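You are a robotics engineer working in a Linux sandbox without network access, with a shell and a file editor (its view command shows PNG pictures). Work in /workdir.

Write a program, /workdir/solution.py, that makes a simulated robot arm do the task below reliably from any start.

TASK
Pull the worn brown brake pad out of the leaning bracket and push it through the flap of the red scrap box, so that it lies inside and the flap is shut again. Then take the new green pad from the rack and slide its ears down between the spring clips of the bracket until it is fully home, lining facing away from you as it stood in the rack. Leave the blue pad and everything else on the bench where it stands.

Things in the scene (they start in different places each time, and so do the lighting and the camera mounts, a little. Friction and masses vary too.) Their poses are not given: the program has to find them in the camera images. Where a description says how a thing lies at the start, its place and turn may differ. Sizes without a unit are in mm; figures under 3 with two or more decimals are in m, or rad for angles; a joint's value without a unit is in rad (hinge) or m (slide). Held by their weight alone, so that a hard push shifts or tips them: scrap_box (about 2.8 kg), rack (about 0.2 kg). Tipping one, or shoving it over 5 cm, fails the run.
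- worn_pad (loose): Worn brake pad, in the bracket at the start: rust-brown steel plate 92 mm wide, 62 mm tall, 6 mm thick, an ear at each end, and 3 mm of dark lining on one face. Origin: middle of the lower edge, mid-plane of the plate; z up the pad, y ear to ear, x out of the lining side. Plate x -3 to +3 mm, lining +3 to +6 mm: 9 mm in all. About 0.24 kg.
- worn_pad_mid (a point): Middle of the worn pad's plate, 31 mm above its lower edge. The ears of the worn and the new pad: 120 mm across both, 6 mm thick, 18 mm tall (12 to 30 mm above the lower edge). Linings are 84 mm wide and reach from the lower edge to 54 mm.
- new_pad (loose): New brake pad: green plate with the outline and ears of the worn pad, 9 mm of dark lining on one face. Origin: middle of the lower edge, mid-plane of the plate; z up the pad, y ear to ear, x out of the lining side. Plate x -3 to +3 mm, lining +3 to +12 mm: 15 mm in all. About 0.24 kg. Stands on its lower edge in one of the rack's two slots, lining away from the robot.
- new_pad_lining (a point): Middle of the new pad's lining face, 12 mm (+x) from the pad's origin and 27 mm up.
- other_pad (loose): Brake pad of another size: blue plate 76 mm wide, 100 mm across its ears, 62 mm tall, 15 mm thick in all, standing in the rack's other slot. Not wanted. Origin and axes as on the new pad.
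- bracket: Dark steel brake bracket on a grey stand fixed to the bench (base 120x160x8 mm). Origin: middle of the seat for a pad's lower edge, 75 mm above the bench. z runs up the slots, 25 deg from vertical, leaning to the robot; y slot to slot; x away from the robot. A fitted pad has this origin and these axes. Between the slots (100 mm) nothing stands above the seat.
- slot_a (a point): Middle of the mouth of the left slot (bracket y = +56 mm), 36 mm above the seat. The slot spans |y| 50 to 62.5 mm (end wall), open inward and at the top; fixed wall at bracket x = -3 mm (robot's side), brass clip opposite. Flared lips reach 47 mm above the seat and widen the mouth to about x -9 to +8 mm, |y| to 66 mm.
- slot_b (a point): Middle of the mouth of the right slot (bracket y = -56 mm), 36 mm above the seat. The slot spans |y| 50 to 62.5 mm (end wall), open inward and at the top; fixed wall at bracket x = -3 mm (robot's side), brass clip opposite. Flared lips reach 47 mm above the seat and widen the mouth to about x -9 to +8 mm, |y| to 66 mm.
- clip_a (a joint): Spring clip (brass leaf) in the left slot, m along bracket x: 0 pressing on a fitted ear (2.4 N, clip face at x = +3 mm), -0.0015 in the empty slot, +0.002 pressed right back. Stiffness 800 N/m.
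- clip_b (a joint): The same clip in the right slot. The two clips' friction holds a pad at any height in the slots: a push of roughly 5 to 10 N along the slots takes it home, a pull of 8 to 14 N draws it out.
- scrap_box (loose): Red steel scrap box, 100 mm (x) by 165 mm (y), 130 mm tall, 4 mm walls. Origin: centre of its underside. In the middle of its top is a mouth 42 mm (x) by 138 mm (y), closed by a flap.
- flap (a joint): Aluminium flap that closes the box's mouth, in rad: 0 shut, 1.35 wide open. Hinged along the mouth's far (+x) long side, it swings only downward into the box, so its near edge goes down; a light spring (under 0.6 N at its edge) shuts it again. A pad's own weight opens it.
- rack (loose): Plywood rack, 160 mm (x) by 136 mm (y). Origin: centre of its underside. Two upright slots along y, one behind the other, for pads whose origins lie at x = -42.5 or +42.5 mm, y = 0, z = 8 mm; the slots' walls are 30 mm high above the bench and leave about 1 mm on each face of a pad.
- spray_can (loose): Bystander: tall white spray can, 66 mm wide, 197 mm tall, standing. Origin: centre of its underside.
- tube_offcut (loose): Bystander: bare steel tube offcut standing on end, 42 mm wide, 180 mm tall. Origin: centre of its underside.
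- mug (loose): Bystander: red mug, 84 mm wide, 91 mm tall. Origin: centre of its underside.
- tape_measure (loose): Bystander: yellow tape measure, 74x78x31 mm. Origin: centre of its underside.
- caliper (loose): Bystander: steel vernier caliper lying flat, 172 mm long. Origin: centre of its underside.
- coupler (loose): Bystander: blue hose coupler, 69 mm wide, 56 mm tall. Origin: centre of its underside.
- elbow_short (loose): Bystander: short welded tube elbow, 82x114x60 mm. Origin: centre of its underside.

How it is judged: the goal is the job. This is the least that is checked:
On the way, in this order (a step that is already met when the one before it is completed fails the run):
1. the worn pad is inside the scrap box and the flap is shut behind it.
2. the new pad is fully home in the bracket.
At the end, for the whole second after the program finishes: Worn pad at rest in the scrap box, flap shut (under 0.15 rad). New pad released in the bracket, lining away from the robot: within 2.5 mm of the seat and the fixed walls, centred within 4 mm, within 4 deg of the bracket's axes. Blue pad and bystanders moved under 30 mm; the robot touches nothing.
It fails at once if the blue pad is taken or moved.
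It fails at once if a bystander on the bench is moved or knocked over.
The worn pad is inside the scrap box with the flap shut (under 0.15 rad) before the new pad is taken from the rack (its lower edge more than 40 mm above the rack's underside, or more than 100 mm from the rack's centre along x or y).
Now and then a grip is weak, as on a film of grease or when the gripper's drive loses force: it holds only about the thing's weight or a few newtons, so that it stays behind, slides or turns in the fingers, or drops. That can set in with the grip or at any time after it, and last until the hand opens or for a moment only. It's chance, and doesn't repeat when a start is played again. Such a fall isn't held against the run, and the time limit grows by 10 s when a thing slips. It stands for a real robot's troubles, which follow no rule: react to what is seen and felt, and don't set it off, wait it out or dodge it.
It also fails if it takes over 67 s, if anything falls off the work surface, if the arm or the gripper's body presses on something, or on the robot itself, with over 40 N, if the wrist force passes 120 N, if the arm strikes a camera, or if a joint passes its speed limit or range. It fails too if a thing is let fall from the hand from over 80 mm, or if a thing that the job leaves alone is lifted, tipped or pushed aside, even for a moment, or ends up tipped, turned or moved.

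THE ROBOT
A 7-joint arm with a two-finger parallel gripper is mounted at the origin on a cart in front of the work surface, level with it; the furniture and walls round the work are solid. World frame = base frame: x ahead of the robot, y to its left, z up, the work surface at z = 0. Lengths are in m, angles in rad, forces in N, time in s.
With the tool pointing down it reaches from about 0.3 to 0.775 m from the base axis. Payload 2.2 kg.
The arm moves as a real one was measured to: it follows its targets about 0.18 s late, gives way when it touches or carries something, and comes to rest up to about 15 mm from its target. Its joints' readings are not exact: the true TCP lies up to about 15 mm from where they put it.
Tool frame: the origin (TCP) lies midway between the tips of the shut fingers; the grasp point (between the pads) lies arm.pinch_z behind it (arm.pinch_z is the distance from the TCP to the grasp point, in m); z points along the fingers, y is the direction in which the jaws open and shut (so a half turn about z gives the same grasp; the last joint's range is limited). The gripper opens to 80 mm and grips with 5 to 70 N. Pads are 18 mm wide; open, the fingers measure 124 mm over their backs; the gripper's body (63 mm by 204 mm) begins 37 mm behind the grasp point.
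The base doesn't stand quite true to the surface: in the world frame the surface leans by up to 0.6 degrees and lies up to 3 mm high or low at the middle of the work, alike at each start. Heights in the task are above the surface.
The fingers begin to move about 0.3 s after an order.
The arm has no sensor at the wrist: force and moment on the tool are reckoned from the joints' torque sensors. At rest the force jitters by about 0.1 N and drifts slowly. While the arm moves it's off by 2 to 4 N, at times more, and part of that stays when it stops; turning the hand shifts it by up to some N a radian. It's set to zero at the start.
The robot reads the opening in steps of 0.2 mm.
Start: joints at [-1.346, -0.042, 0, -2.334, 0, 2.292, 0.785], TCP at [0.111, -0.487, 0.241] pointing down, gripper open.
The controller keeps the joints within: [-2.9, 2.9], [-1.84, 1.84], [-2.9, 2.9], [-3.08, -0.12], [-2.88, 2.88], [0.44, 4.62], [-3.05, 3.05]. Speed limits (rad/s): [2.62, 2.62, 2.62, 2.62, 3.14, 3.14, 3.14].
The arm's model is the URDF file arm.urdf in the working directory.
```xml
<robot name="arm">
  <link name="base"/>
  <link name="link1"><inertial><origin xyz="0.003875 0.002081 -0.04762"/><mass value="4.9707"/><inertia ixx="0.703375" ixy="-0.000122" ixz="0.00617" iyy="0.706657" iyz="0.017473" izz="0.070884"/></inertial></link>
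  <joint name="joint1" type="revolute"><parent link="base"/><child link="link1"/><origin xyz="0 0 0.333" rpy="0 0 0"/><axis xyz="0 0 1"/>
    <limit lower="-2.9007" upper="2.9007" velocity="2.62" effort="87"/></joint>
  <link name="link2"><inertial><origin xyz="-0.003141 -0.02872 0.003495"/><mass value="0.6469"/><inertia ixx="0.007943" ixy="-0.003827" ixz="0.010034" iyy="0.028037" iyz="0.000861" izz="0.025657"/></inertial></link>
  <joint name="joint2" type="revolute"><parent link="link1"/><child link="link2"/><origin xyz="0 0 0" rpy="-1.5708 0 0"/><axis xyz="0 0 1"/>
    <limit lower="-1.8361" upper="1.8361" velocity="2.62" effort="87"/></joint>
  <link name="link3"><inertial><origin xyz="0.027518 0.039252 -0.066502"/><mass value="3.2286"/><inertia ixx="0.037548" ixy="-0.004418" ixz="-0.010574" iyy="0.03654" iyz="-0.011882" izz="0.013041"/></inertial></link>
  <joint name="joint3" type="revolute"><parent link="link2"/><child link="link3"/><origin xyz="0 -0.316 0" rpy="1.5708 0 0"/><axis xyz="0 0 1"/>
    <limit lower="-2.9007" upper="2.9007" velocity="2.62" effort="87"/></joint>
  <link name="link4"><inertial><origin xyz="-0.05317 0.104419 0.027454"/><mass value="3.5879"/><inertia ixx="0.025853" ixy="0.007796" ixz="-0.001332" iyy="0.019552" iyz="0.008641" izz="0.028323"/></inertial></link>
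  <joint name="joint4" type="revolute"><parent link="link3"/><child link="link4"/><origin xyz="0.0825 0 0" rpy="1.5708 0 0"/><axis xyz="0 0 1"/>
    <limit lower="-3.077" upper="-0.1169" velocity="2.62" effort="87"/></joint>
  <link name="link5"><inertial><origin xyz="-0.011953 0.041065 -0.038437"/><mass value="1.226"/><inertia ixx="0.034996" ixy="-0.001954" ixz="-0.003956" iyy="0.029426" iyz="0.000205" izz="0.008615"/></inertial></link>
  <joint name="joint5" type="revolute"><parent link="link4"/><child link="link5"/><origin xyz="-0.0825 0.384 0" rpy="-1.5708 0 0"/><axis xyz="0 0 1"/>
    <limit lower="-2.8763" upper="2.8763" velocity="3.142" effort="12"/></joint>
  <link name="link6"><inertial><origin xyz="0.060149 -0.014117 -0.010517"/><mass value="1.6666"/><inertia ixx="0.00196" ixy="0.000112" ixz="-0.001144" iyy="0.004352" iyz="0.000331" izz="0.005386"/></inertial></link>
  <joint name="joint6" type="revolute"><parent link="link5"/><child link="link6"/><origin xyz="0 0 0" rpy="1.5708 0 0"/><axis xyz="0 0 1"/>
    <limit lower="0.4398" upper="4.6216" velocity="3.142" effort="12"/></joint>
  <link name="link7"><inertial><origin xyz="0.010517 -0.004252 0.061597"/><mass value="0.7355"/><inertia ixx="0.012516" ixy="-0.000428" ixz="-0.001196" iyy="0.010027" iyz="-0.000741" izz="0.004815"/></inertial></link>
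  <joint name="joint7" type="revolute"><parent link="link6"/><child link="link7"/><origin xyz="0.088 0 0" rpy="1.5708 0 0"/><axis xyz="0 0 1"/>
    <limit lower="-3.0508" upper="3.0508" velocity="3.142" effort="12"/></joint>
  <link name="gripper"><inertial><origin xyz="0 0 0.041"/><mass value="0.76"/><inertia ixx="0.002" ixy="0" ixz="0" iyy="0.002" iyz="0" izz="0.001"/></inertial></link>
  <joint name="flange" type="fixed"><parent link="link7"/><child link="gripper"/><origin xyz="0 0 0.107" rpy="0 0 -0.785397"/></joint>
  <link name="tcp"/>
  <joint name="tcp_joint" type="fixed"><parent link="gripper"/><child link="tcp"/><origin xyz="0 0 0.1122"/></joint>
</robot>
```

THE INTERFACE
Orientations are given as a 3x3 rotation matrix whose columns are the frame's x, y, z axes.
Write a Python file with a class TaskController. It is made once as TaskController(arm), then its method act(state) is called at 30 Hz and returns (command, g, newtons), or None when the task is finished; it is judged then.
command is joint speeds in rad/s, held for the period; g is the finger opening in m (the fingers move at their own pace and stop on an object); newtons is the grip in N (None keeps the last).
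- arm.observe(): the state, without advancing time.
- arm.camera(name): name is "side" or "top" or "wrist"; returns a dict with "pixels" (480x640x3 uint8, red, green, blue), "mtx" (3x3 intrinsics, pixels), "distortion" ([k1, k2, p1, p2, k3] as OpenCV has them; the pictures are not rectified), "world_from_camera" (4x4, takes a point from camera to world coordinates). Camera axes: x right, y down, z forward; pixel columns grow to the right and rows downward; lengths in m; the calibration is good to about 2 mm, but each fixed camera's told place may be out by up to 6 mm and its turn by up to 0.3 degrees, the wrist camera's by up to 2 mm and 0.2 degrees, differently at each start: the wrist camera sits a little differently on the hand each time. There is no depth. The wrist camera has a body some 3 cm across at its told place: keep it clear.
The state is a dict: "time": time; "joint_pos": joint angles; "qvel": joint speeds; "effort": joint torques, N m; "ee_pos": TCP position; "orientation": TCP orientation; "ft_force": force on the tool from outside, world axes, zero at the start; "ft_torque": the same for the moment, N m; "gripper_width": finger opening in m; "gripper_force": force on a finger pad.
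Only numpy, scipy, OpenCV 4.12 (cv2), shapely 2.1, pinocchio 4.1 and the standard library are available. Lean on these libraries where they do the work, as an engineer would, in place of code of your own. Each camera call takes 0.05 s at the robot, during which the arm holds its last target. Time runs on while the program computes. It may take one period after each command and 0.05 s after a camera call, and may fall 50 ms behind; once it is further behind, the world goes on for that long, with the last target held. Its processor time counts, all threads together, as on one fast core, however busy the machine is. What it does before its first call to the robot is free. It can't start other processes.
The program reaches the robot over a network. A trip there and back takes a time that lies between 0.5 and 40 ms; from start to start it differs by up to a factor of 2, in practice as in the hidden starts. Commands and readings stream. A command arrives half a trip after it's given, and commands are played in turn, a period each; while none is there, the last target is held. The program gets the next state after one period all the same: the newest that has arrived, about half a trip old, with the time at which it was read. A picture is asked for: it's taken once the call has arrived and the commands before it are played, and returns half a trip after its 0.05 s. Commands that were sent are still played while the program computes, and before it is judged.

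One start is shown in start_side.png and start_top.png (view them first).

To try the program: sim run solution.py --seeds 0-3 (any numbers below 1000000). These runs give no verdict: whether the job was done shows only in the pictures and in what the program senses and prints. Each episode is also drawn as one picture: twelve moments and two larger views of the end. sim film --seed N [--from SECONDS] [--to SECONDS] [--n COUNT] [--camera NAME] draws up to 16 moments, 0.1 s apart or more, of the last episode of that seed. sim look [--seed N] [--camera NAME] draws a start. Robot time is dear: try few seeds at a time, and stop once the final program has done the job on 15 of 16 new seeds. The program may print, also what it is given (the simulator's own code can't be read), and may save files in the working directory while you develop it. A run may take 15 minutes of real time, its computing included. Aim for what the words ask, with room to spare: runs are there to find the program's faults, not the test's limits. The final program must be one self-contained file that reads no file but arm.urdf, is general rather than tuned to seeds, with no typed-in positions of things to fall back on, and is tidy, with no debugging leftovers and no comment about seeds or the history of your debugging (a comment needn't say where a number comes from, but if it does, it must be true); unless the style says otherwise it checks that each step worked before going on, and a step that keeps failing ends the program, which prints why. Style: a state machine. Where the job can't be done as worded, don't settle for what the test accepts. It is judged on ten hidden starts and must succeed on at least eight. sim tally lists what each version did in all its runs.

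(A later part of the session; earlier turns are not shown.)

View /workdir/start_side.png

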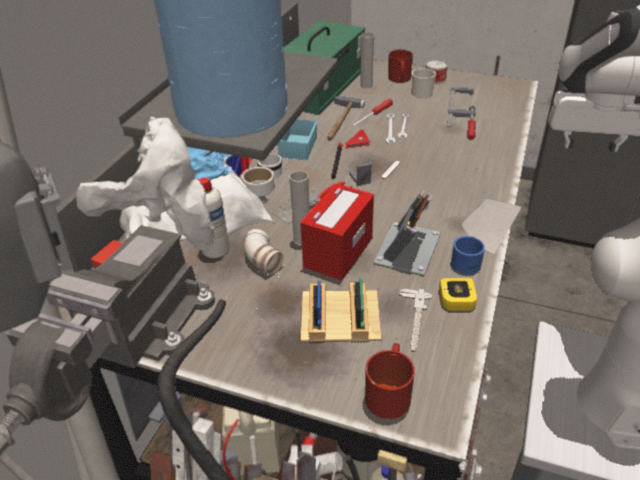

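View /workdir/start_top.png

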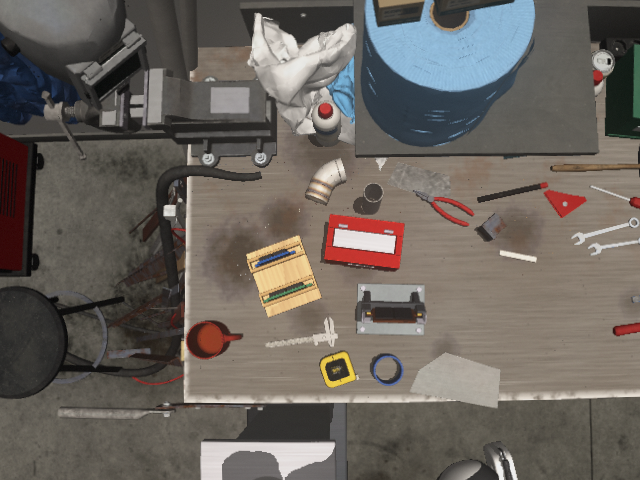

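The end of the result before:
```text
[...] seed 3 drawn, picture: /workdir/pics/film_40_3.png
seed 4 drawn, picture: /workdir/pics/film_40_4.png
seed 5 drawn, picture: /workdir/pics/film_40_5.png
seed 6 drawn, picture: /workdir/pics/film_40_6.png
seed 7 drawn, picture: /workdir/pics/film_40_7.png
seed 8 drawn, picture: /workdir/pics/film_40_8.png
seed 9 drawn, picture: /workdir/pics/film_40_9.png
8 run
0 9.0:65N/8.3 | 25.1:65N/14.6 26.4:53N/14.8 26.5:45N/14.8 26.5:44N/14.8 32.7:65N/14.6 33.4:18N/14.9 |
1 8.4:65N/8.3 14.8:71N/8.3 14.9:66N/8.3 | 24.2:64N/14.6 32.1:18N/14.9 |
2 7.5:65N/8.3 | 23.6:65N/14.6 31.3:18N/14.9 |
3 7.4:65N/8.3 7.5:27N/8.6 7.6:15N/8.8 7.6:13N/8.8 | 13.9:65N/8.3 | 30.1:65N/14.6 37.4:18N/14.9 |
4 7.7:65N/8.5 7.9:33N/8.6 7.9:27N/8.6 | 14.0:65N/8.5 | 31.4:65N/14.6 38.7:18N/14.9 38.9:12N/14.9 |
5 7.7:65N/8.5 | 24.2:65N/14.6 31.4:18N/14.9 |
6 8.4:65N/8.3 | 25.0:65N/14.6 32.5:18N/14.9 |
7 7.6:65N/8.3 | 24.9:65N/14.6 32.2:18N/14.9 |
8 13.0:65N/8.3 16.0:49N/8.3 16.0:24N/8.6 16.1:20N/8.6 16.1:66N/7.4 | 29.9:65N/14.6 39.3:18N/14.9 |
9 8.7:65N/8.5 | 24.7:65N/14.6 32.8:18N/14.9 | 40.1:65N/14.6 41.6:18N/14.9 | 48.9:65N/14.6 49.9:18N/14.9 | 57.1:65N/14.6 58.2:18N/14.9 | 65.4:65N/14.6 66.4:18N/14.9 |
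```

```bash
cd /workdir; python3 show.py 8 4 45; cp m.png m8.png; cp p.png p8.png; python3 show.py 9 4 37
```

View /workdir/m.png

View /workdir/m8.png

View /workdir/p8.png

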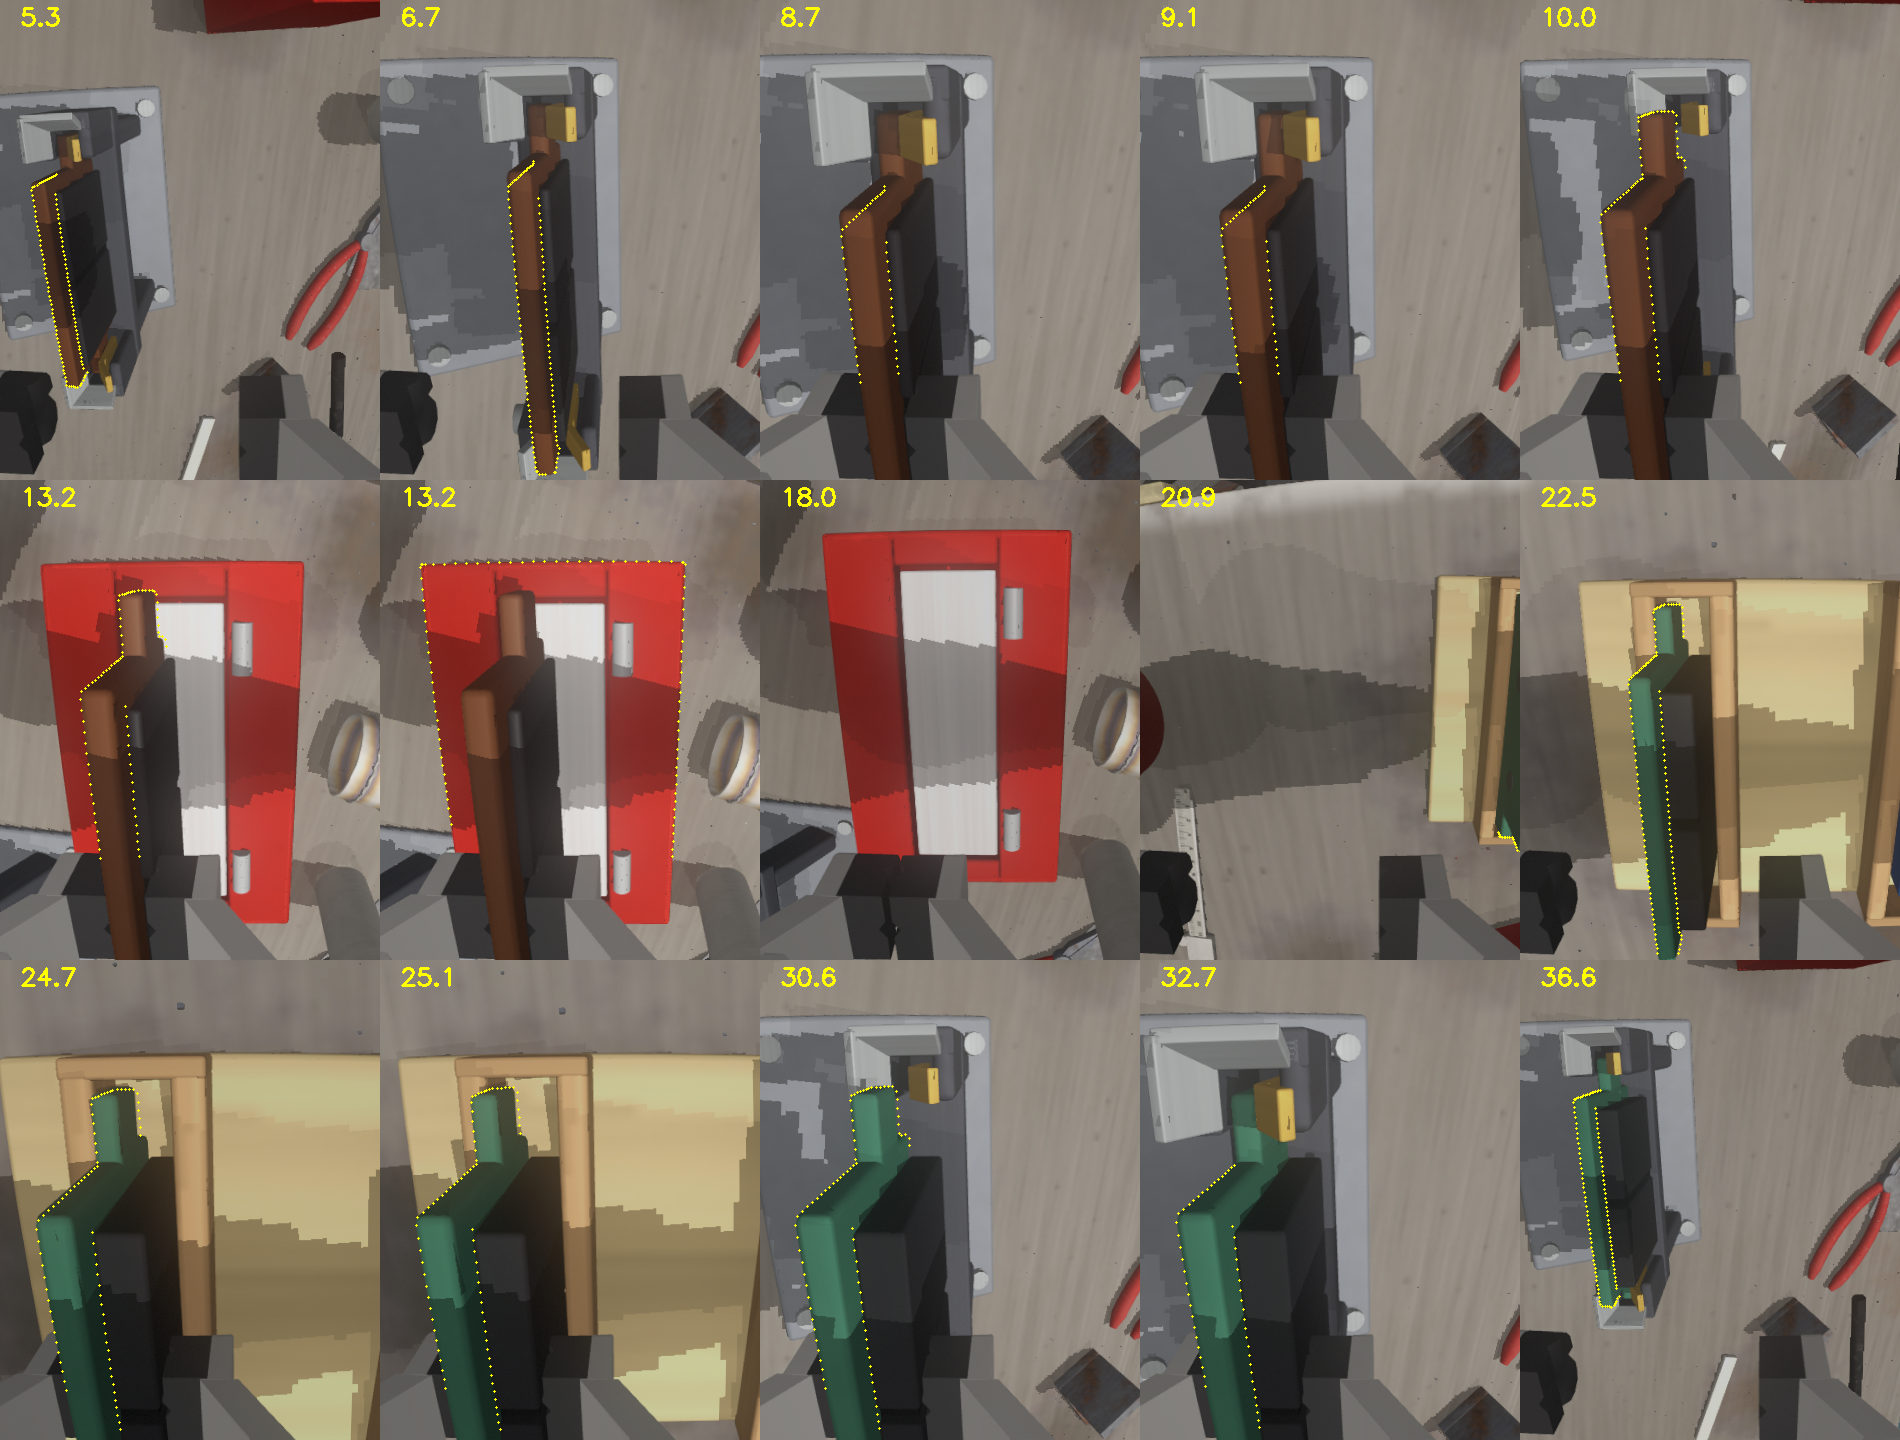

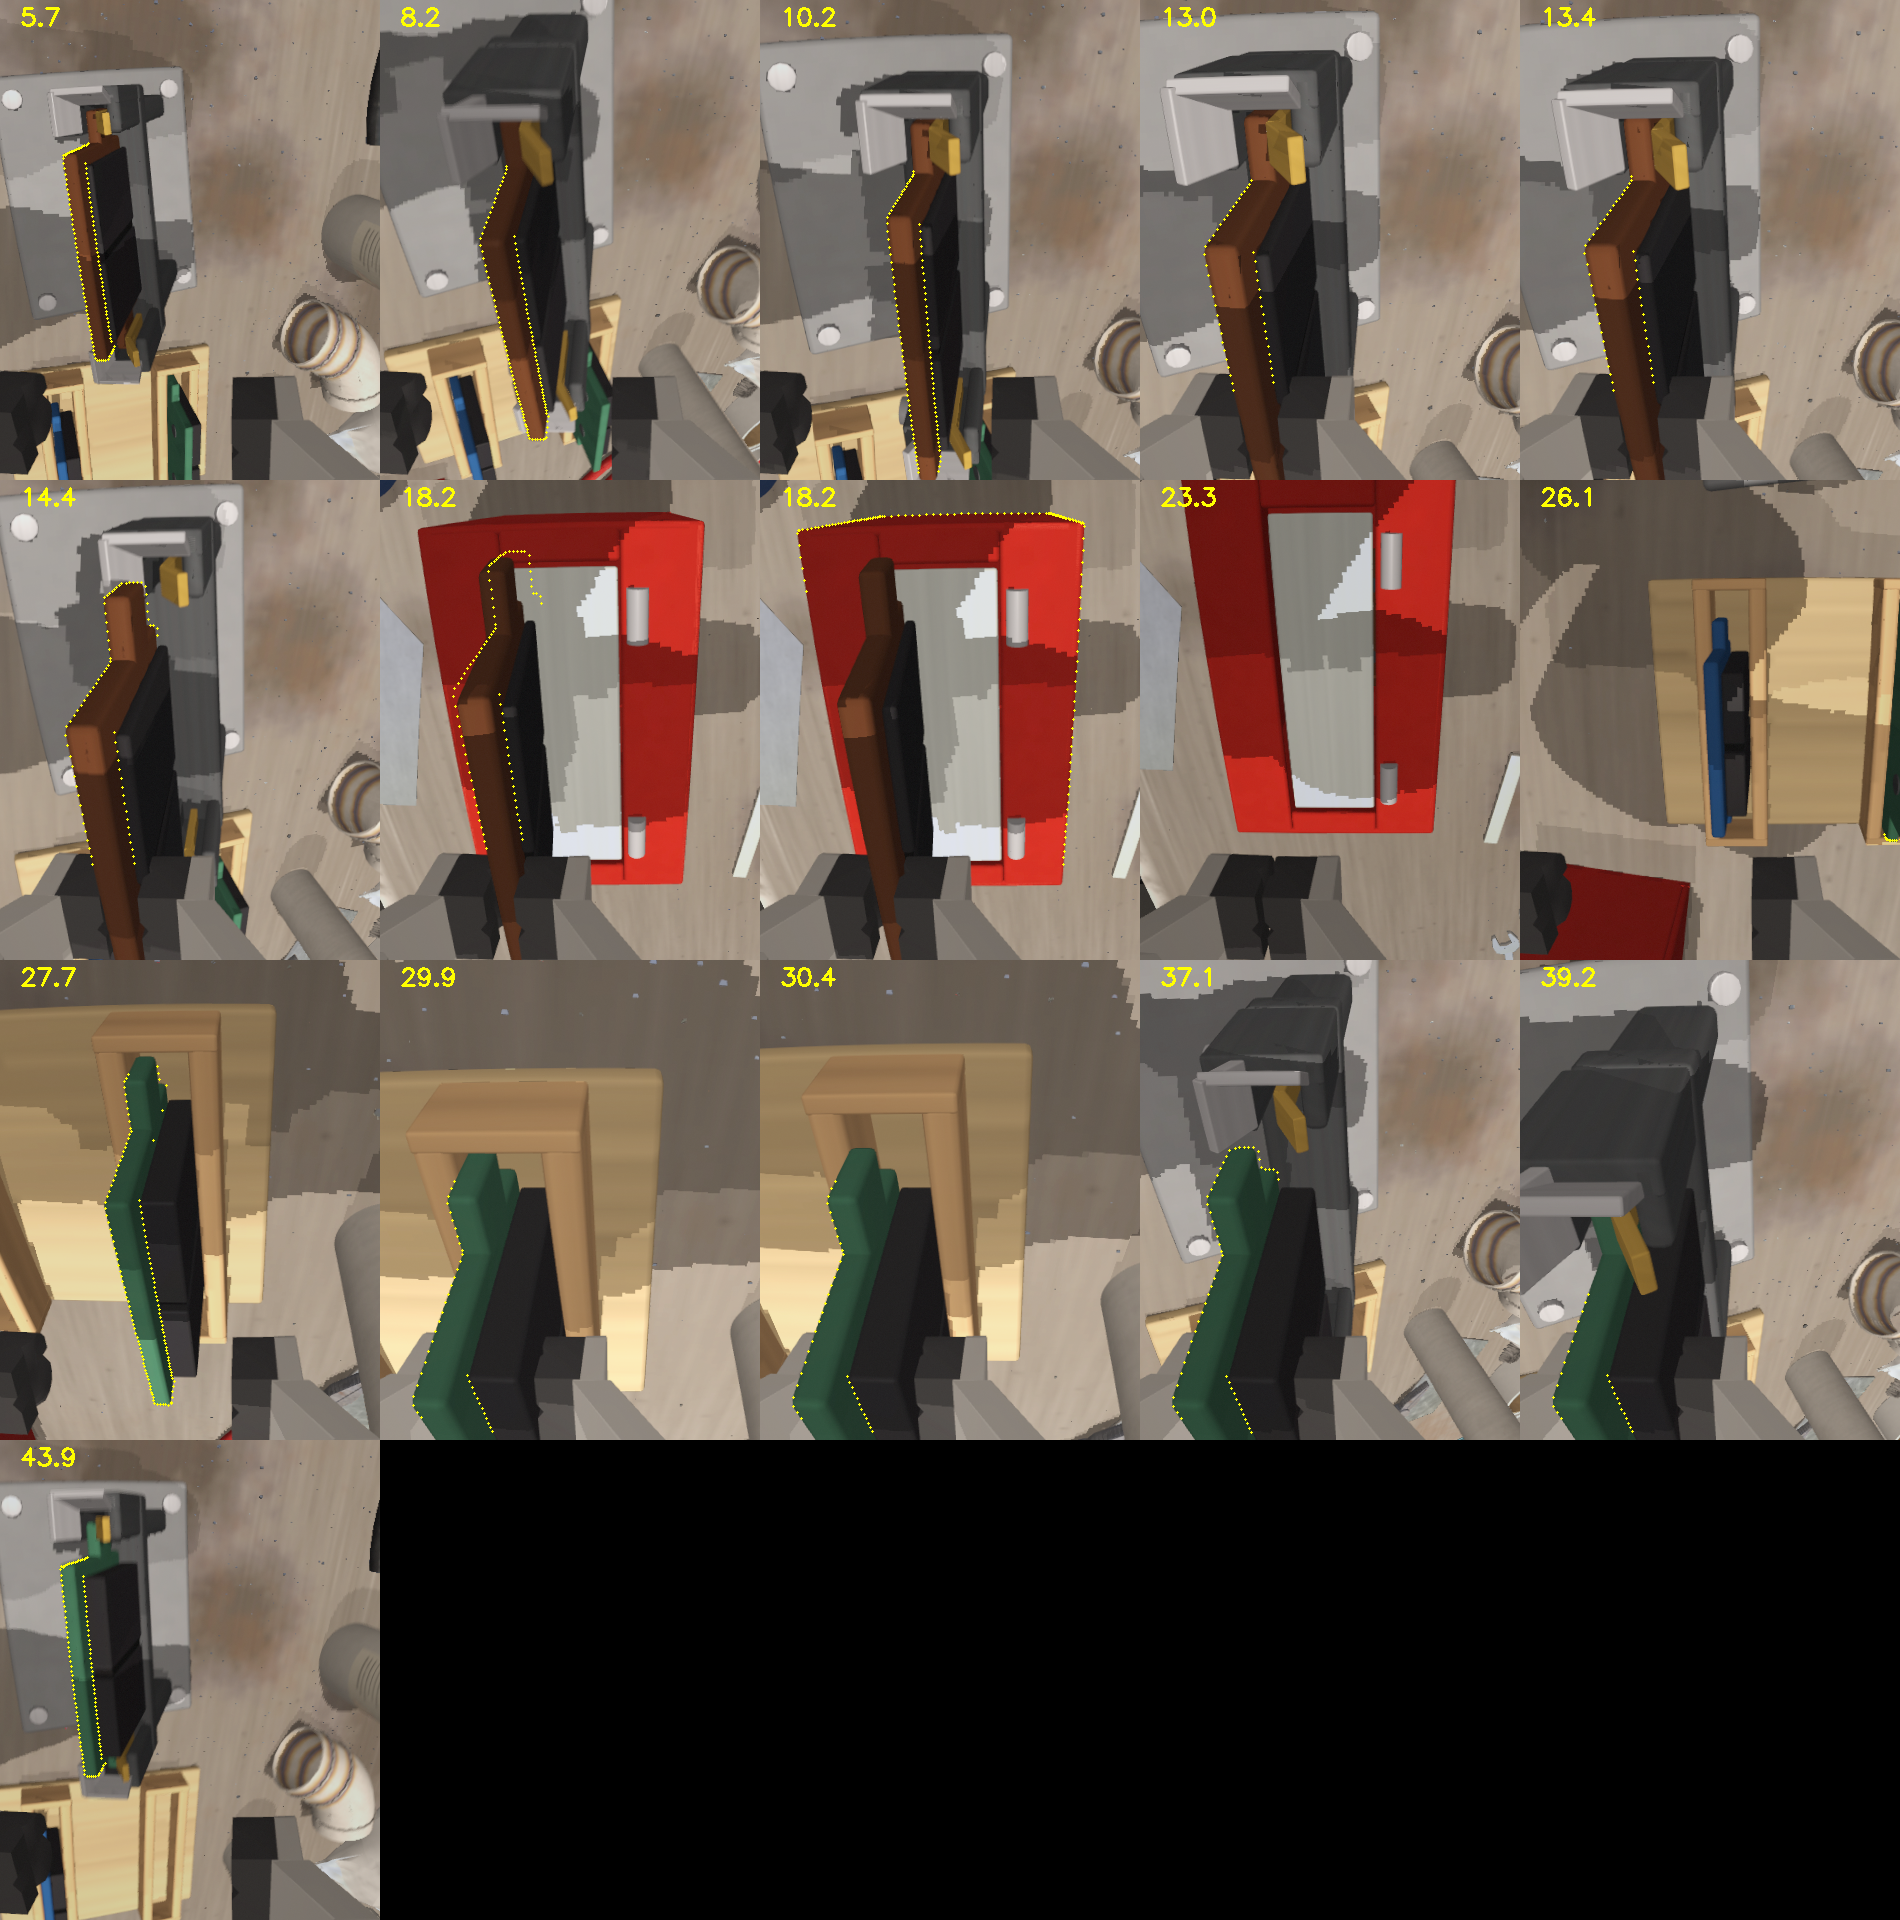

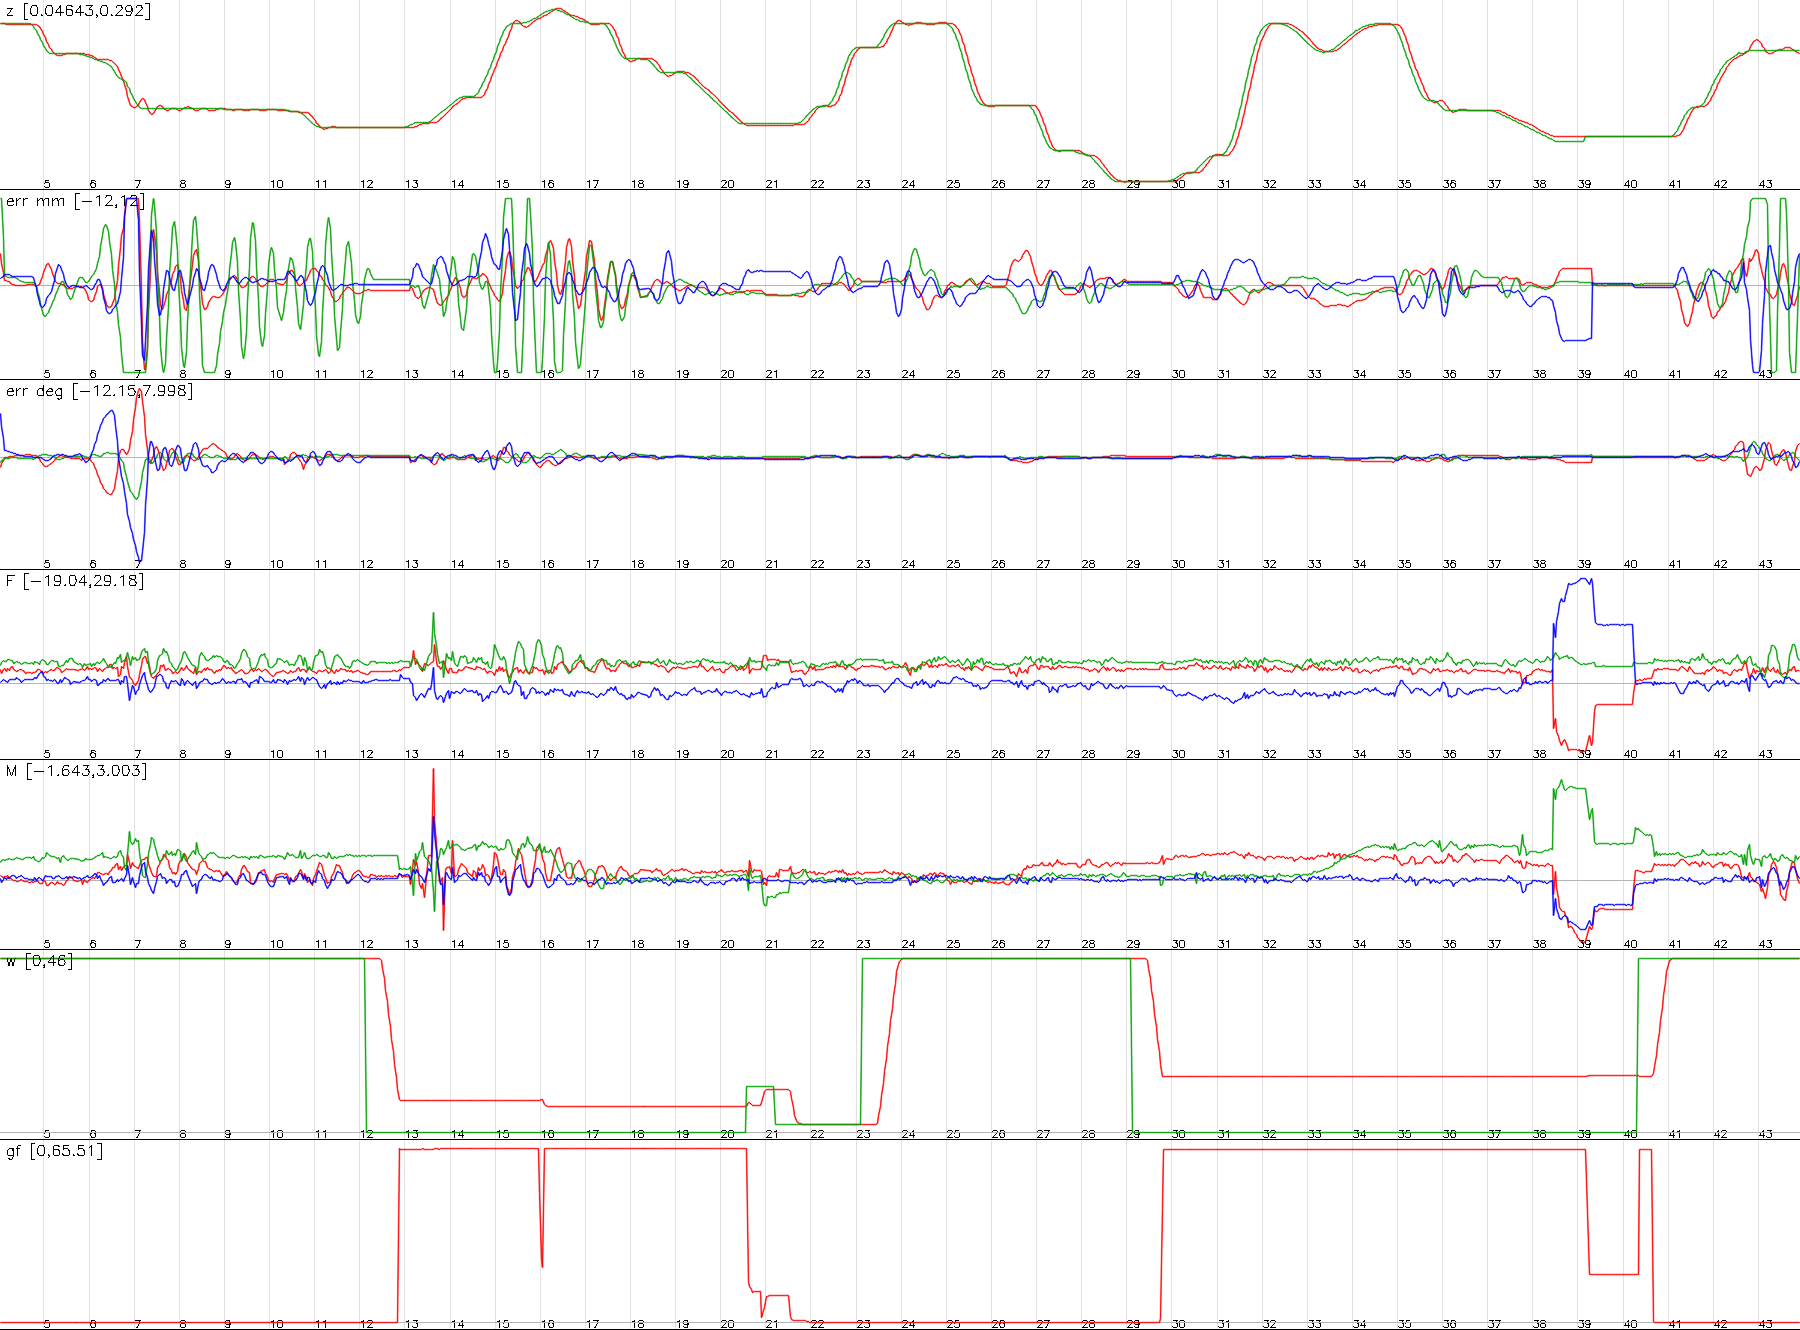

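```bash
cd /workdir; cat > t12.py <<'E'
from t10 import *
L=pickle.load(open('d/run_9.pkl','rb'));F=L['fits']
for i in(0,1,2):
    v=mk(F[i]['views'][0]);P,uv,n=WORN.outline(v,F[i]['T'],SLOTS);j=np.argsort(uv[:,1])[6]
    print(sample(v.rgb,(uv[j]+np.arange(-6,14)[:,None]*n[j])[None])[0].tolist())
f=[f for f in F if abs(f['t']-24.7)<.1][0];v=mk(f['views'][0]);print(v.rgb[200,120:200:4].tolist())
ims=[]
for f in(F[0],F[2],f):
    v=mk(f['views'][0]);S_=WORN if f['name']=='worn pad' else NEW;ims+=[v.rgb[:,80:300,::-1],np.dstack([S_.colour(v.rgb)[:,80:300]*255]*3).astype('u1')]
cv2.imwrite('m.png',np.hstack(ims))
E
python3 t12.py
```

View /workdir/m.png

```text
[[69, 46, 37], [70, 47, 37], [70, 47, 38], [68, 46, 37], [66, 45, 35], [62, 44, 35], [55, 41, 35], [52, 39, 33], [50, 39, 34], [53, 42, 37], [71, 66, 66], [86, 87, 89], [87, 87, 90], [86, 87, 90], [85, 87, 90], [86, 87, 90], [85, 87, 89], [86, 88, 90], [86, 88, 91], [85, 87, 90]]
[[87, 57, 42], [89, 58, 43], [91, 58, 43], [85, 55, 42], [73, 49, 39], [65, 45, 37], [58, 43, 36], [54, 41, 35], [55, 42, 36], [54, 41, 35], [54, 41, 36], [55, 42, 37], [55, 43, 38], [54, 43, 38], [55, 43, 37], [56, 45, 41], [62, 58, 58], [81, 81, 83], [110, 111, 115], [135, 137, 141]]
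[[73, 47, 35], [71, 47, 35], [69, 45, 34], [66, 44, 34], [63, 42, 33], [60, 41, 32], [57, 39, 32], [54, 38, 31], [54, 39, 33], [54, 40, 33], [54, 40, 34], [54, 39, 33], [53, 38, 33], [53, 39, 33], [54, 40, 34], [54, 41, 35], [54, 40, 34], [55, 41, 35], [53, 40, 35], [65, 55, 52]]
[[191, 172, 126], [191, 172, 126], [191, 171, 127], [191, 172, 127], [191, 172, 125], [191, 171, 124], [191, 171, 125], [151, 120, 83], [176, 143, 100], [183, 149, 105], [189, 153, 109], [191, 156, 111], [184, 151, 107], [177, 142, 100], [78, 88, 67], [76, 110, 86], [75, 111, 88], [75, 113, 89], [75, 113, 89], [73, 109, 86]]
```

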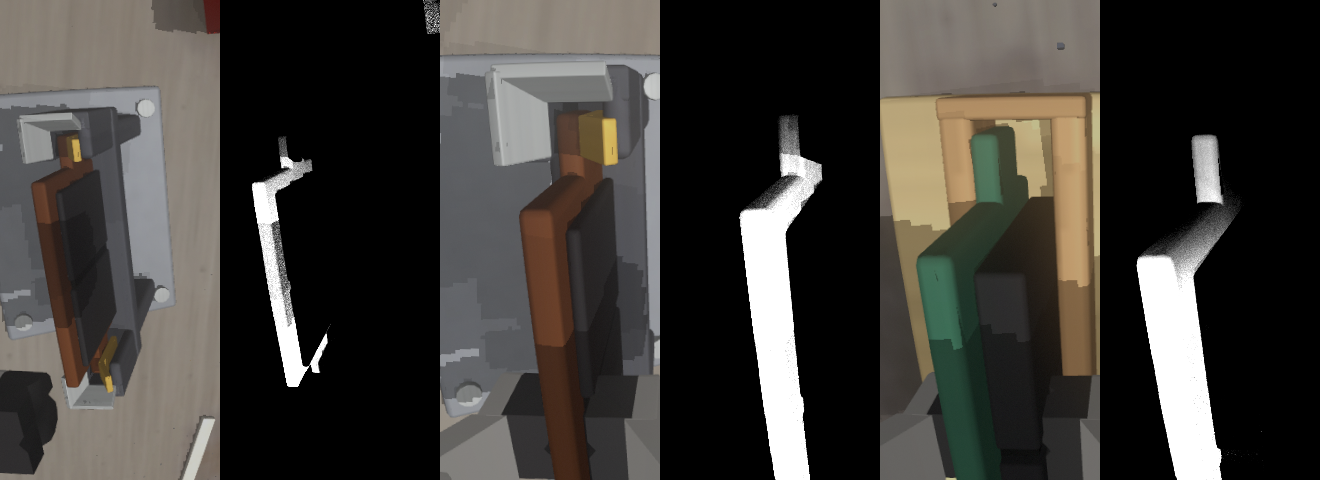

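```bash
cd /workdir; cat > t13.py <<'E'
from t10 import *
import glob
def brown2(rgb):
    r,g,b=channels(rgb);hue=(g-b)/np.maximum(r-b,1)
    return ramp(hue,.1,.18)*ramp(hue,.56,.46)*ramp(r/b,1.15,1.35)
def green2(rgb):
    r,g,b=channels(rgb);return ramp(g/r,1.03,1.2)*ramp(g/b,1.02,1.12)
def eo2(member, level, uv, normal, reach):
    s = np.arange(-reach - 2.5, reach + 2.6, .5)
    line = uv[:, None] + s[:, None] * normal[:, None]
    m, v, s = sample(member, line), sample(level, line), s[5:-5]
    edge = norm(v[:, 4:-6] - v[:, 6:-4],axis=2) * ramp(m[:, :-10] - m[:, 10:], .2, .6)
    best = (np.sqrt(edge) * np.exp(-.5 * (s / reach) ** 2)).argmax(1)
    peak = edge * (abs(s - s[best, None]) <= 1) + 1e-9
    return peak @ s / peak.sum(1), peak.max(1) > 2
def go(var):
    if var>=1: WORN.colour=brown2;NEW.colour=green2
    if var==2:
        S.edge_offsets=eo2
        for x in(WORN,NEW,BOX):x.contrast=np.eye(3,dtype='f')
    out=[]
    for s in range(10):
        F=pickle.load(open(f'd/run_{s}.pkl','rb'))['fits'];R=[]
        for f in F:
            sh={x.name:x for x in(WORN,NEW,BOX)}[f['name']]
            if f['doubt'][1]==6: continue
            R.append((f,*fit(sh,mk(f['views'][0]),f['guess'],f['doubt'],f['fixtures'],f['search'])))
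        o,t=gap(R[0][1]@shift(z=.04),R[-1][1]@shift(z=.04));o2,_=gap(R[0][1]@shift(z=.04),R[1][1]@shift(z=.04))
        out.append(f"{s} {o} {t} hover {o2} a:"+' '.join(f'{r[2]*100:.0f}' for r in R))
    return '\n'.join(out)
from multiprocessing import Pool
for r in Pool(3).map(go,range(3),1):print(r,'\n')
E
OMP_NUM_THREADS=1 python3 t13.py
```

```text
0 [-0.5 -0.9 -0.4] [-0.5 -0.3  0.2] hover [0.5 2.8 0.2] a:98 98 98 94 94 74 74 99 100 100 90 90 90 98 99 98
1 [-0.6 -1.4 -0.5] [-0.5 -0.5  0.1] hover [-0.1  2.3 -0.4] a:98 99 98 98 89 93 90 84 99 94 93 94 94 98 98
2 [ 0.2 -0.3 -0.2] [-0.  -0.4  0. ] hover [-1.   2.1  2.6] a:98 98 96 96 95 96 100 100 97 94 94 95 93 98
3 [0.4 0.3 0.1] [ 0.1 -0.7  0. ] hover [-0.4  2.9  0.4] a:98 100 98 98 98 99 96 98 91 89 99 100 99 90 90 91 96 97
4 [ 0.2 -1.1 -0.1] [ 0.1 -0.6 -0. ] hover [-0.7  2.3  1.2] a:97 98 98 98 98 98 98 98 94 91 97 94 98 89 89 93 96 98
5 [ 0.1 -0.9  0.2] [ 0.1 -0.4 -0.1] hover [-0.6  2.2  0.3] a:98 99 98 98 91 96 100 100 98 88 90 90 96 97
6 [-0.5 -1.5 -0.4] [-0.4 -0.2  0.2] hover [ 0.3  2.3 -0.4] a:98 99 98 96 96 96 99 100 99 89 89 95 94 98
7 [ 0.2 -1.1  0.2] [-0.  -0.7 -0. ] hover [-0.8  2.4  0.2] a:98 99 98 98 92 93 100 100 99 89 89 89 96 98
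8 [-0.6 -3.9 -1.4] [ 0.3 -0.8 -0.2] hover [-0.5  5.8 -0.9] a:98 98 99 98 98 91 49 100 100 98 100 98 93 96 98
9 [1.9 2.3 1.5] [-0.5 -0.2  0.5] hover [ 0.8  0.5 -1.3] a:95 85 84 84 80 85 99 86 78 63 65 93 94 97 100 94 98 99 94 99 99 94 99 99 94 

0 [-0.5 -0.9 -0.4] [-0.5 -0.3  0.2] hover [0.5 2.8 0.2] a:98 98 98 94 94 74 74 99 100 100 90 90 90 98 99 98
1 [-0.6 -1.4 -0.5] [-0.5 -0.5  0.1] hover [-0.1  2.3 -0.4] a:98 99 98 98 89 94 90 100 99 94 93 94 94 98 98
2 [ 0.2 -0.3 -0.2] [-0.  -0.5  0. ] hover [-1.   2.1  2.6] a:98 97 96 95 95 96 100 100 97 94 94 95 93 98
3 [0.4 0.3 0.2] [ 0.1 -0.7 -0. ] hover [-0.4  2.9  0.4] a:98 99 98 98 98 99 96 98 91 89 99 100 99 90 90 91 96 97
4 [ 0.2 -1.1 -0.1] [ 0.  -0.6 -0. ] hover [-0.7  2.3  1.2] a:97 98 98 98 98 98 98 96 94 95 97 100 98 89 90 95 96 98
5 [ 0.1 -0.9  0.2] [ 0.1 -0.4 -0.1] hover [-0.6  2.2  0.3] a:98 99 98 98 91 96 100 100 98 88 90 90 96 97
6 [-0.5 -1.5 -0.4] [-0.4 -0.2  0.2] hover [ 0.3  2.3 -0.3] a:98 99 98 96 96 97 99 100 99 89 89 95 94 98
7 [ 0.2 -1.1  0.2] [-0.  -0.7 -0. ] hover [-0.8  2.4  0.2] a:98 99 98 98 92 93 100 100 99 89 89 89 96 98
8 [-0.7 -3.9 -1.5] [ 0.3 -0.8 -0.2] hover [-0.5  5.8 -1. ] a:98 98 99 98 98 91 51 100 100 98 100 98 93 96 98
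9 [ 0.8  0.2 -1. ] [-0.4 -0.5  0.5] hover [ 0.1  2.  -0.8] a:97 99 94 95 95 94 99 100 81 75 80 92 94 97 99 94 98 98 94 98 98 94 98 98 94 

0 [-0.5 -0.9 -0.4] [-0.4 -0.3  0.2] hover [0.5 2.8 0.1] a:98 99 98 94 94 75 74 98 100 99 90 92 92 98 98 98
1 [-0.6 -1.5 -0.5] [-0.6 -0.4  0.3] hover [-0.2  2.2 -0.7] a:98 98 98 98 89 93 89 97 98 95 93 94 94 98 98
2 [ 0.2 -0.3 -0. ] [-0.1 -0.3  0.1] hover [-1.1  2.1  2.6] a:97 98 96 93 95 95 100 100 98 94 93 95 93 96
3 [0.3 0.3 0. ] [ 0.  -0.7  0. ] hover [-0.4  2.8  0.2] a:97 98 98 98 98 99 98 98 91 89 99 100 99 90 89 89 96 98
4 [ 0.2 -1.1 -0.1] [-0.  -0.6  0. ] hover [-1.   2.   0.5] a:97 98 98 98 98 98 98 98 95 95 97 100 96 86 91 97 95 97
5 [-0. -1.  0.] [-0.1 -0.4 -0. ] hover [-0.9  1.9  0. ] a:98 98 98 98 96 95 99 95 98 88 90 91 96 97
6 [-0.6 -1.5 -0.4] [-0.6 -0.2  0.2] hover [ 0.2  2.3 -0.6] a:98 99 98 96 97 96 99 100 99 94 94 98 96 98
7 [ 0.1 -1.2  0.1] [-0.1 -0.7  0. ] hover [-0.9  2.2 -0.1] a:98 98 98 98 93 96 100 100 99 89 90 90 96 98
8 [-0.6 -3.7 -1. ] [ 0.8 -0.7 -0.3] hover [-0.7  5.8 -1.4] a:98 98 99 98 98 95 51 100 100 98 98 98 93 96 98
9 [ 0.7  0.2 -1.3] [-0.3 -0.3  0.5] hover [-0.   1.9 -1.1] a:97 99 94 96 95 89 99 100 82 78 79 95 94 97 98 94 97 99 94 97 99 94 97 99 94
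```

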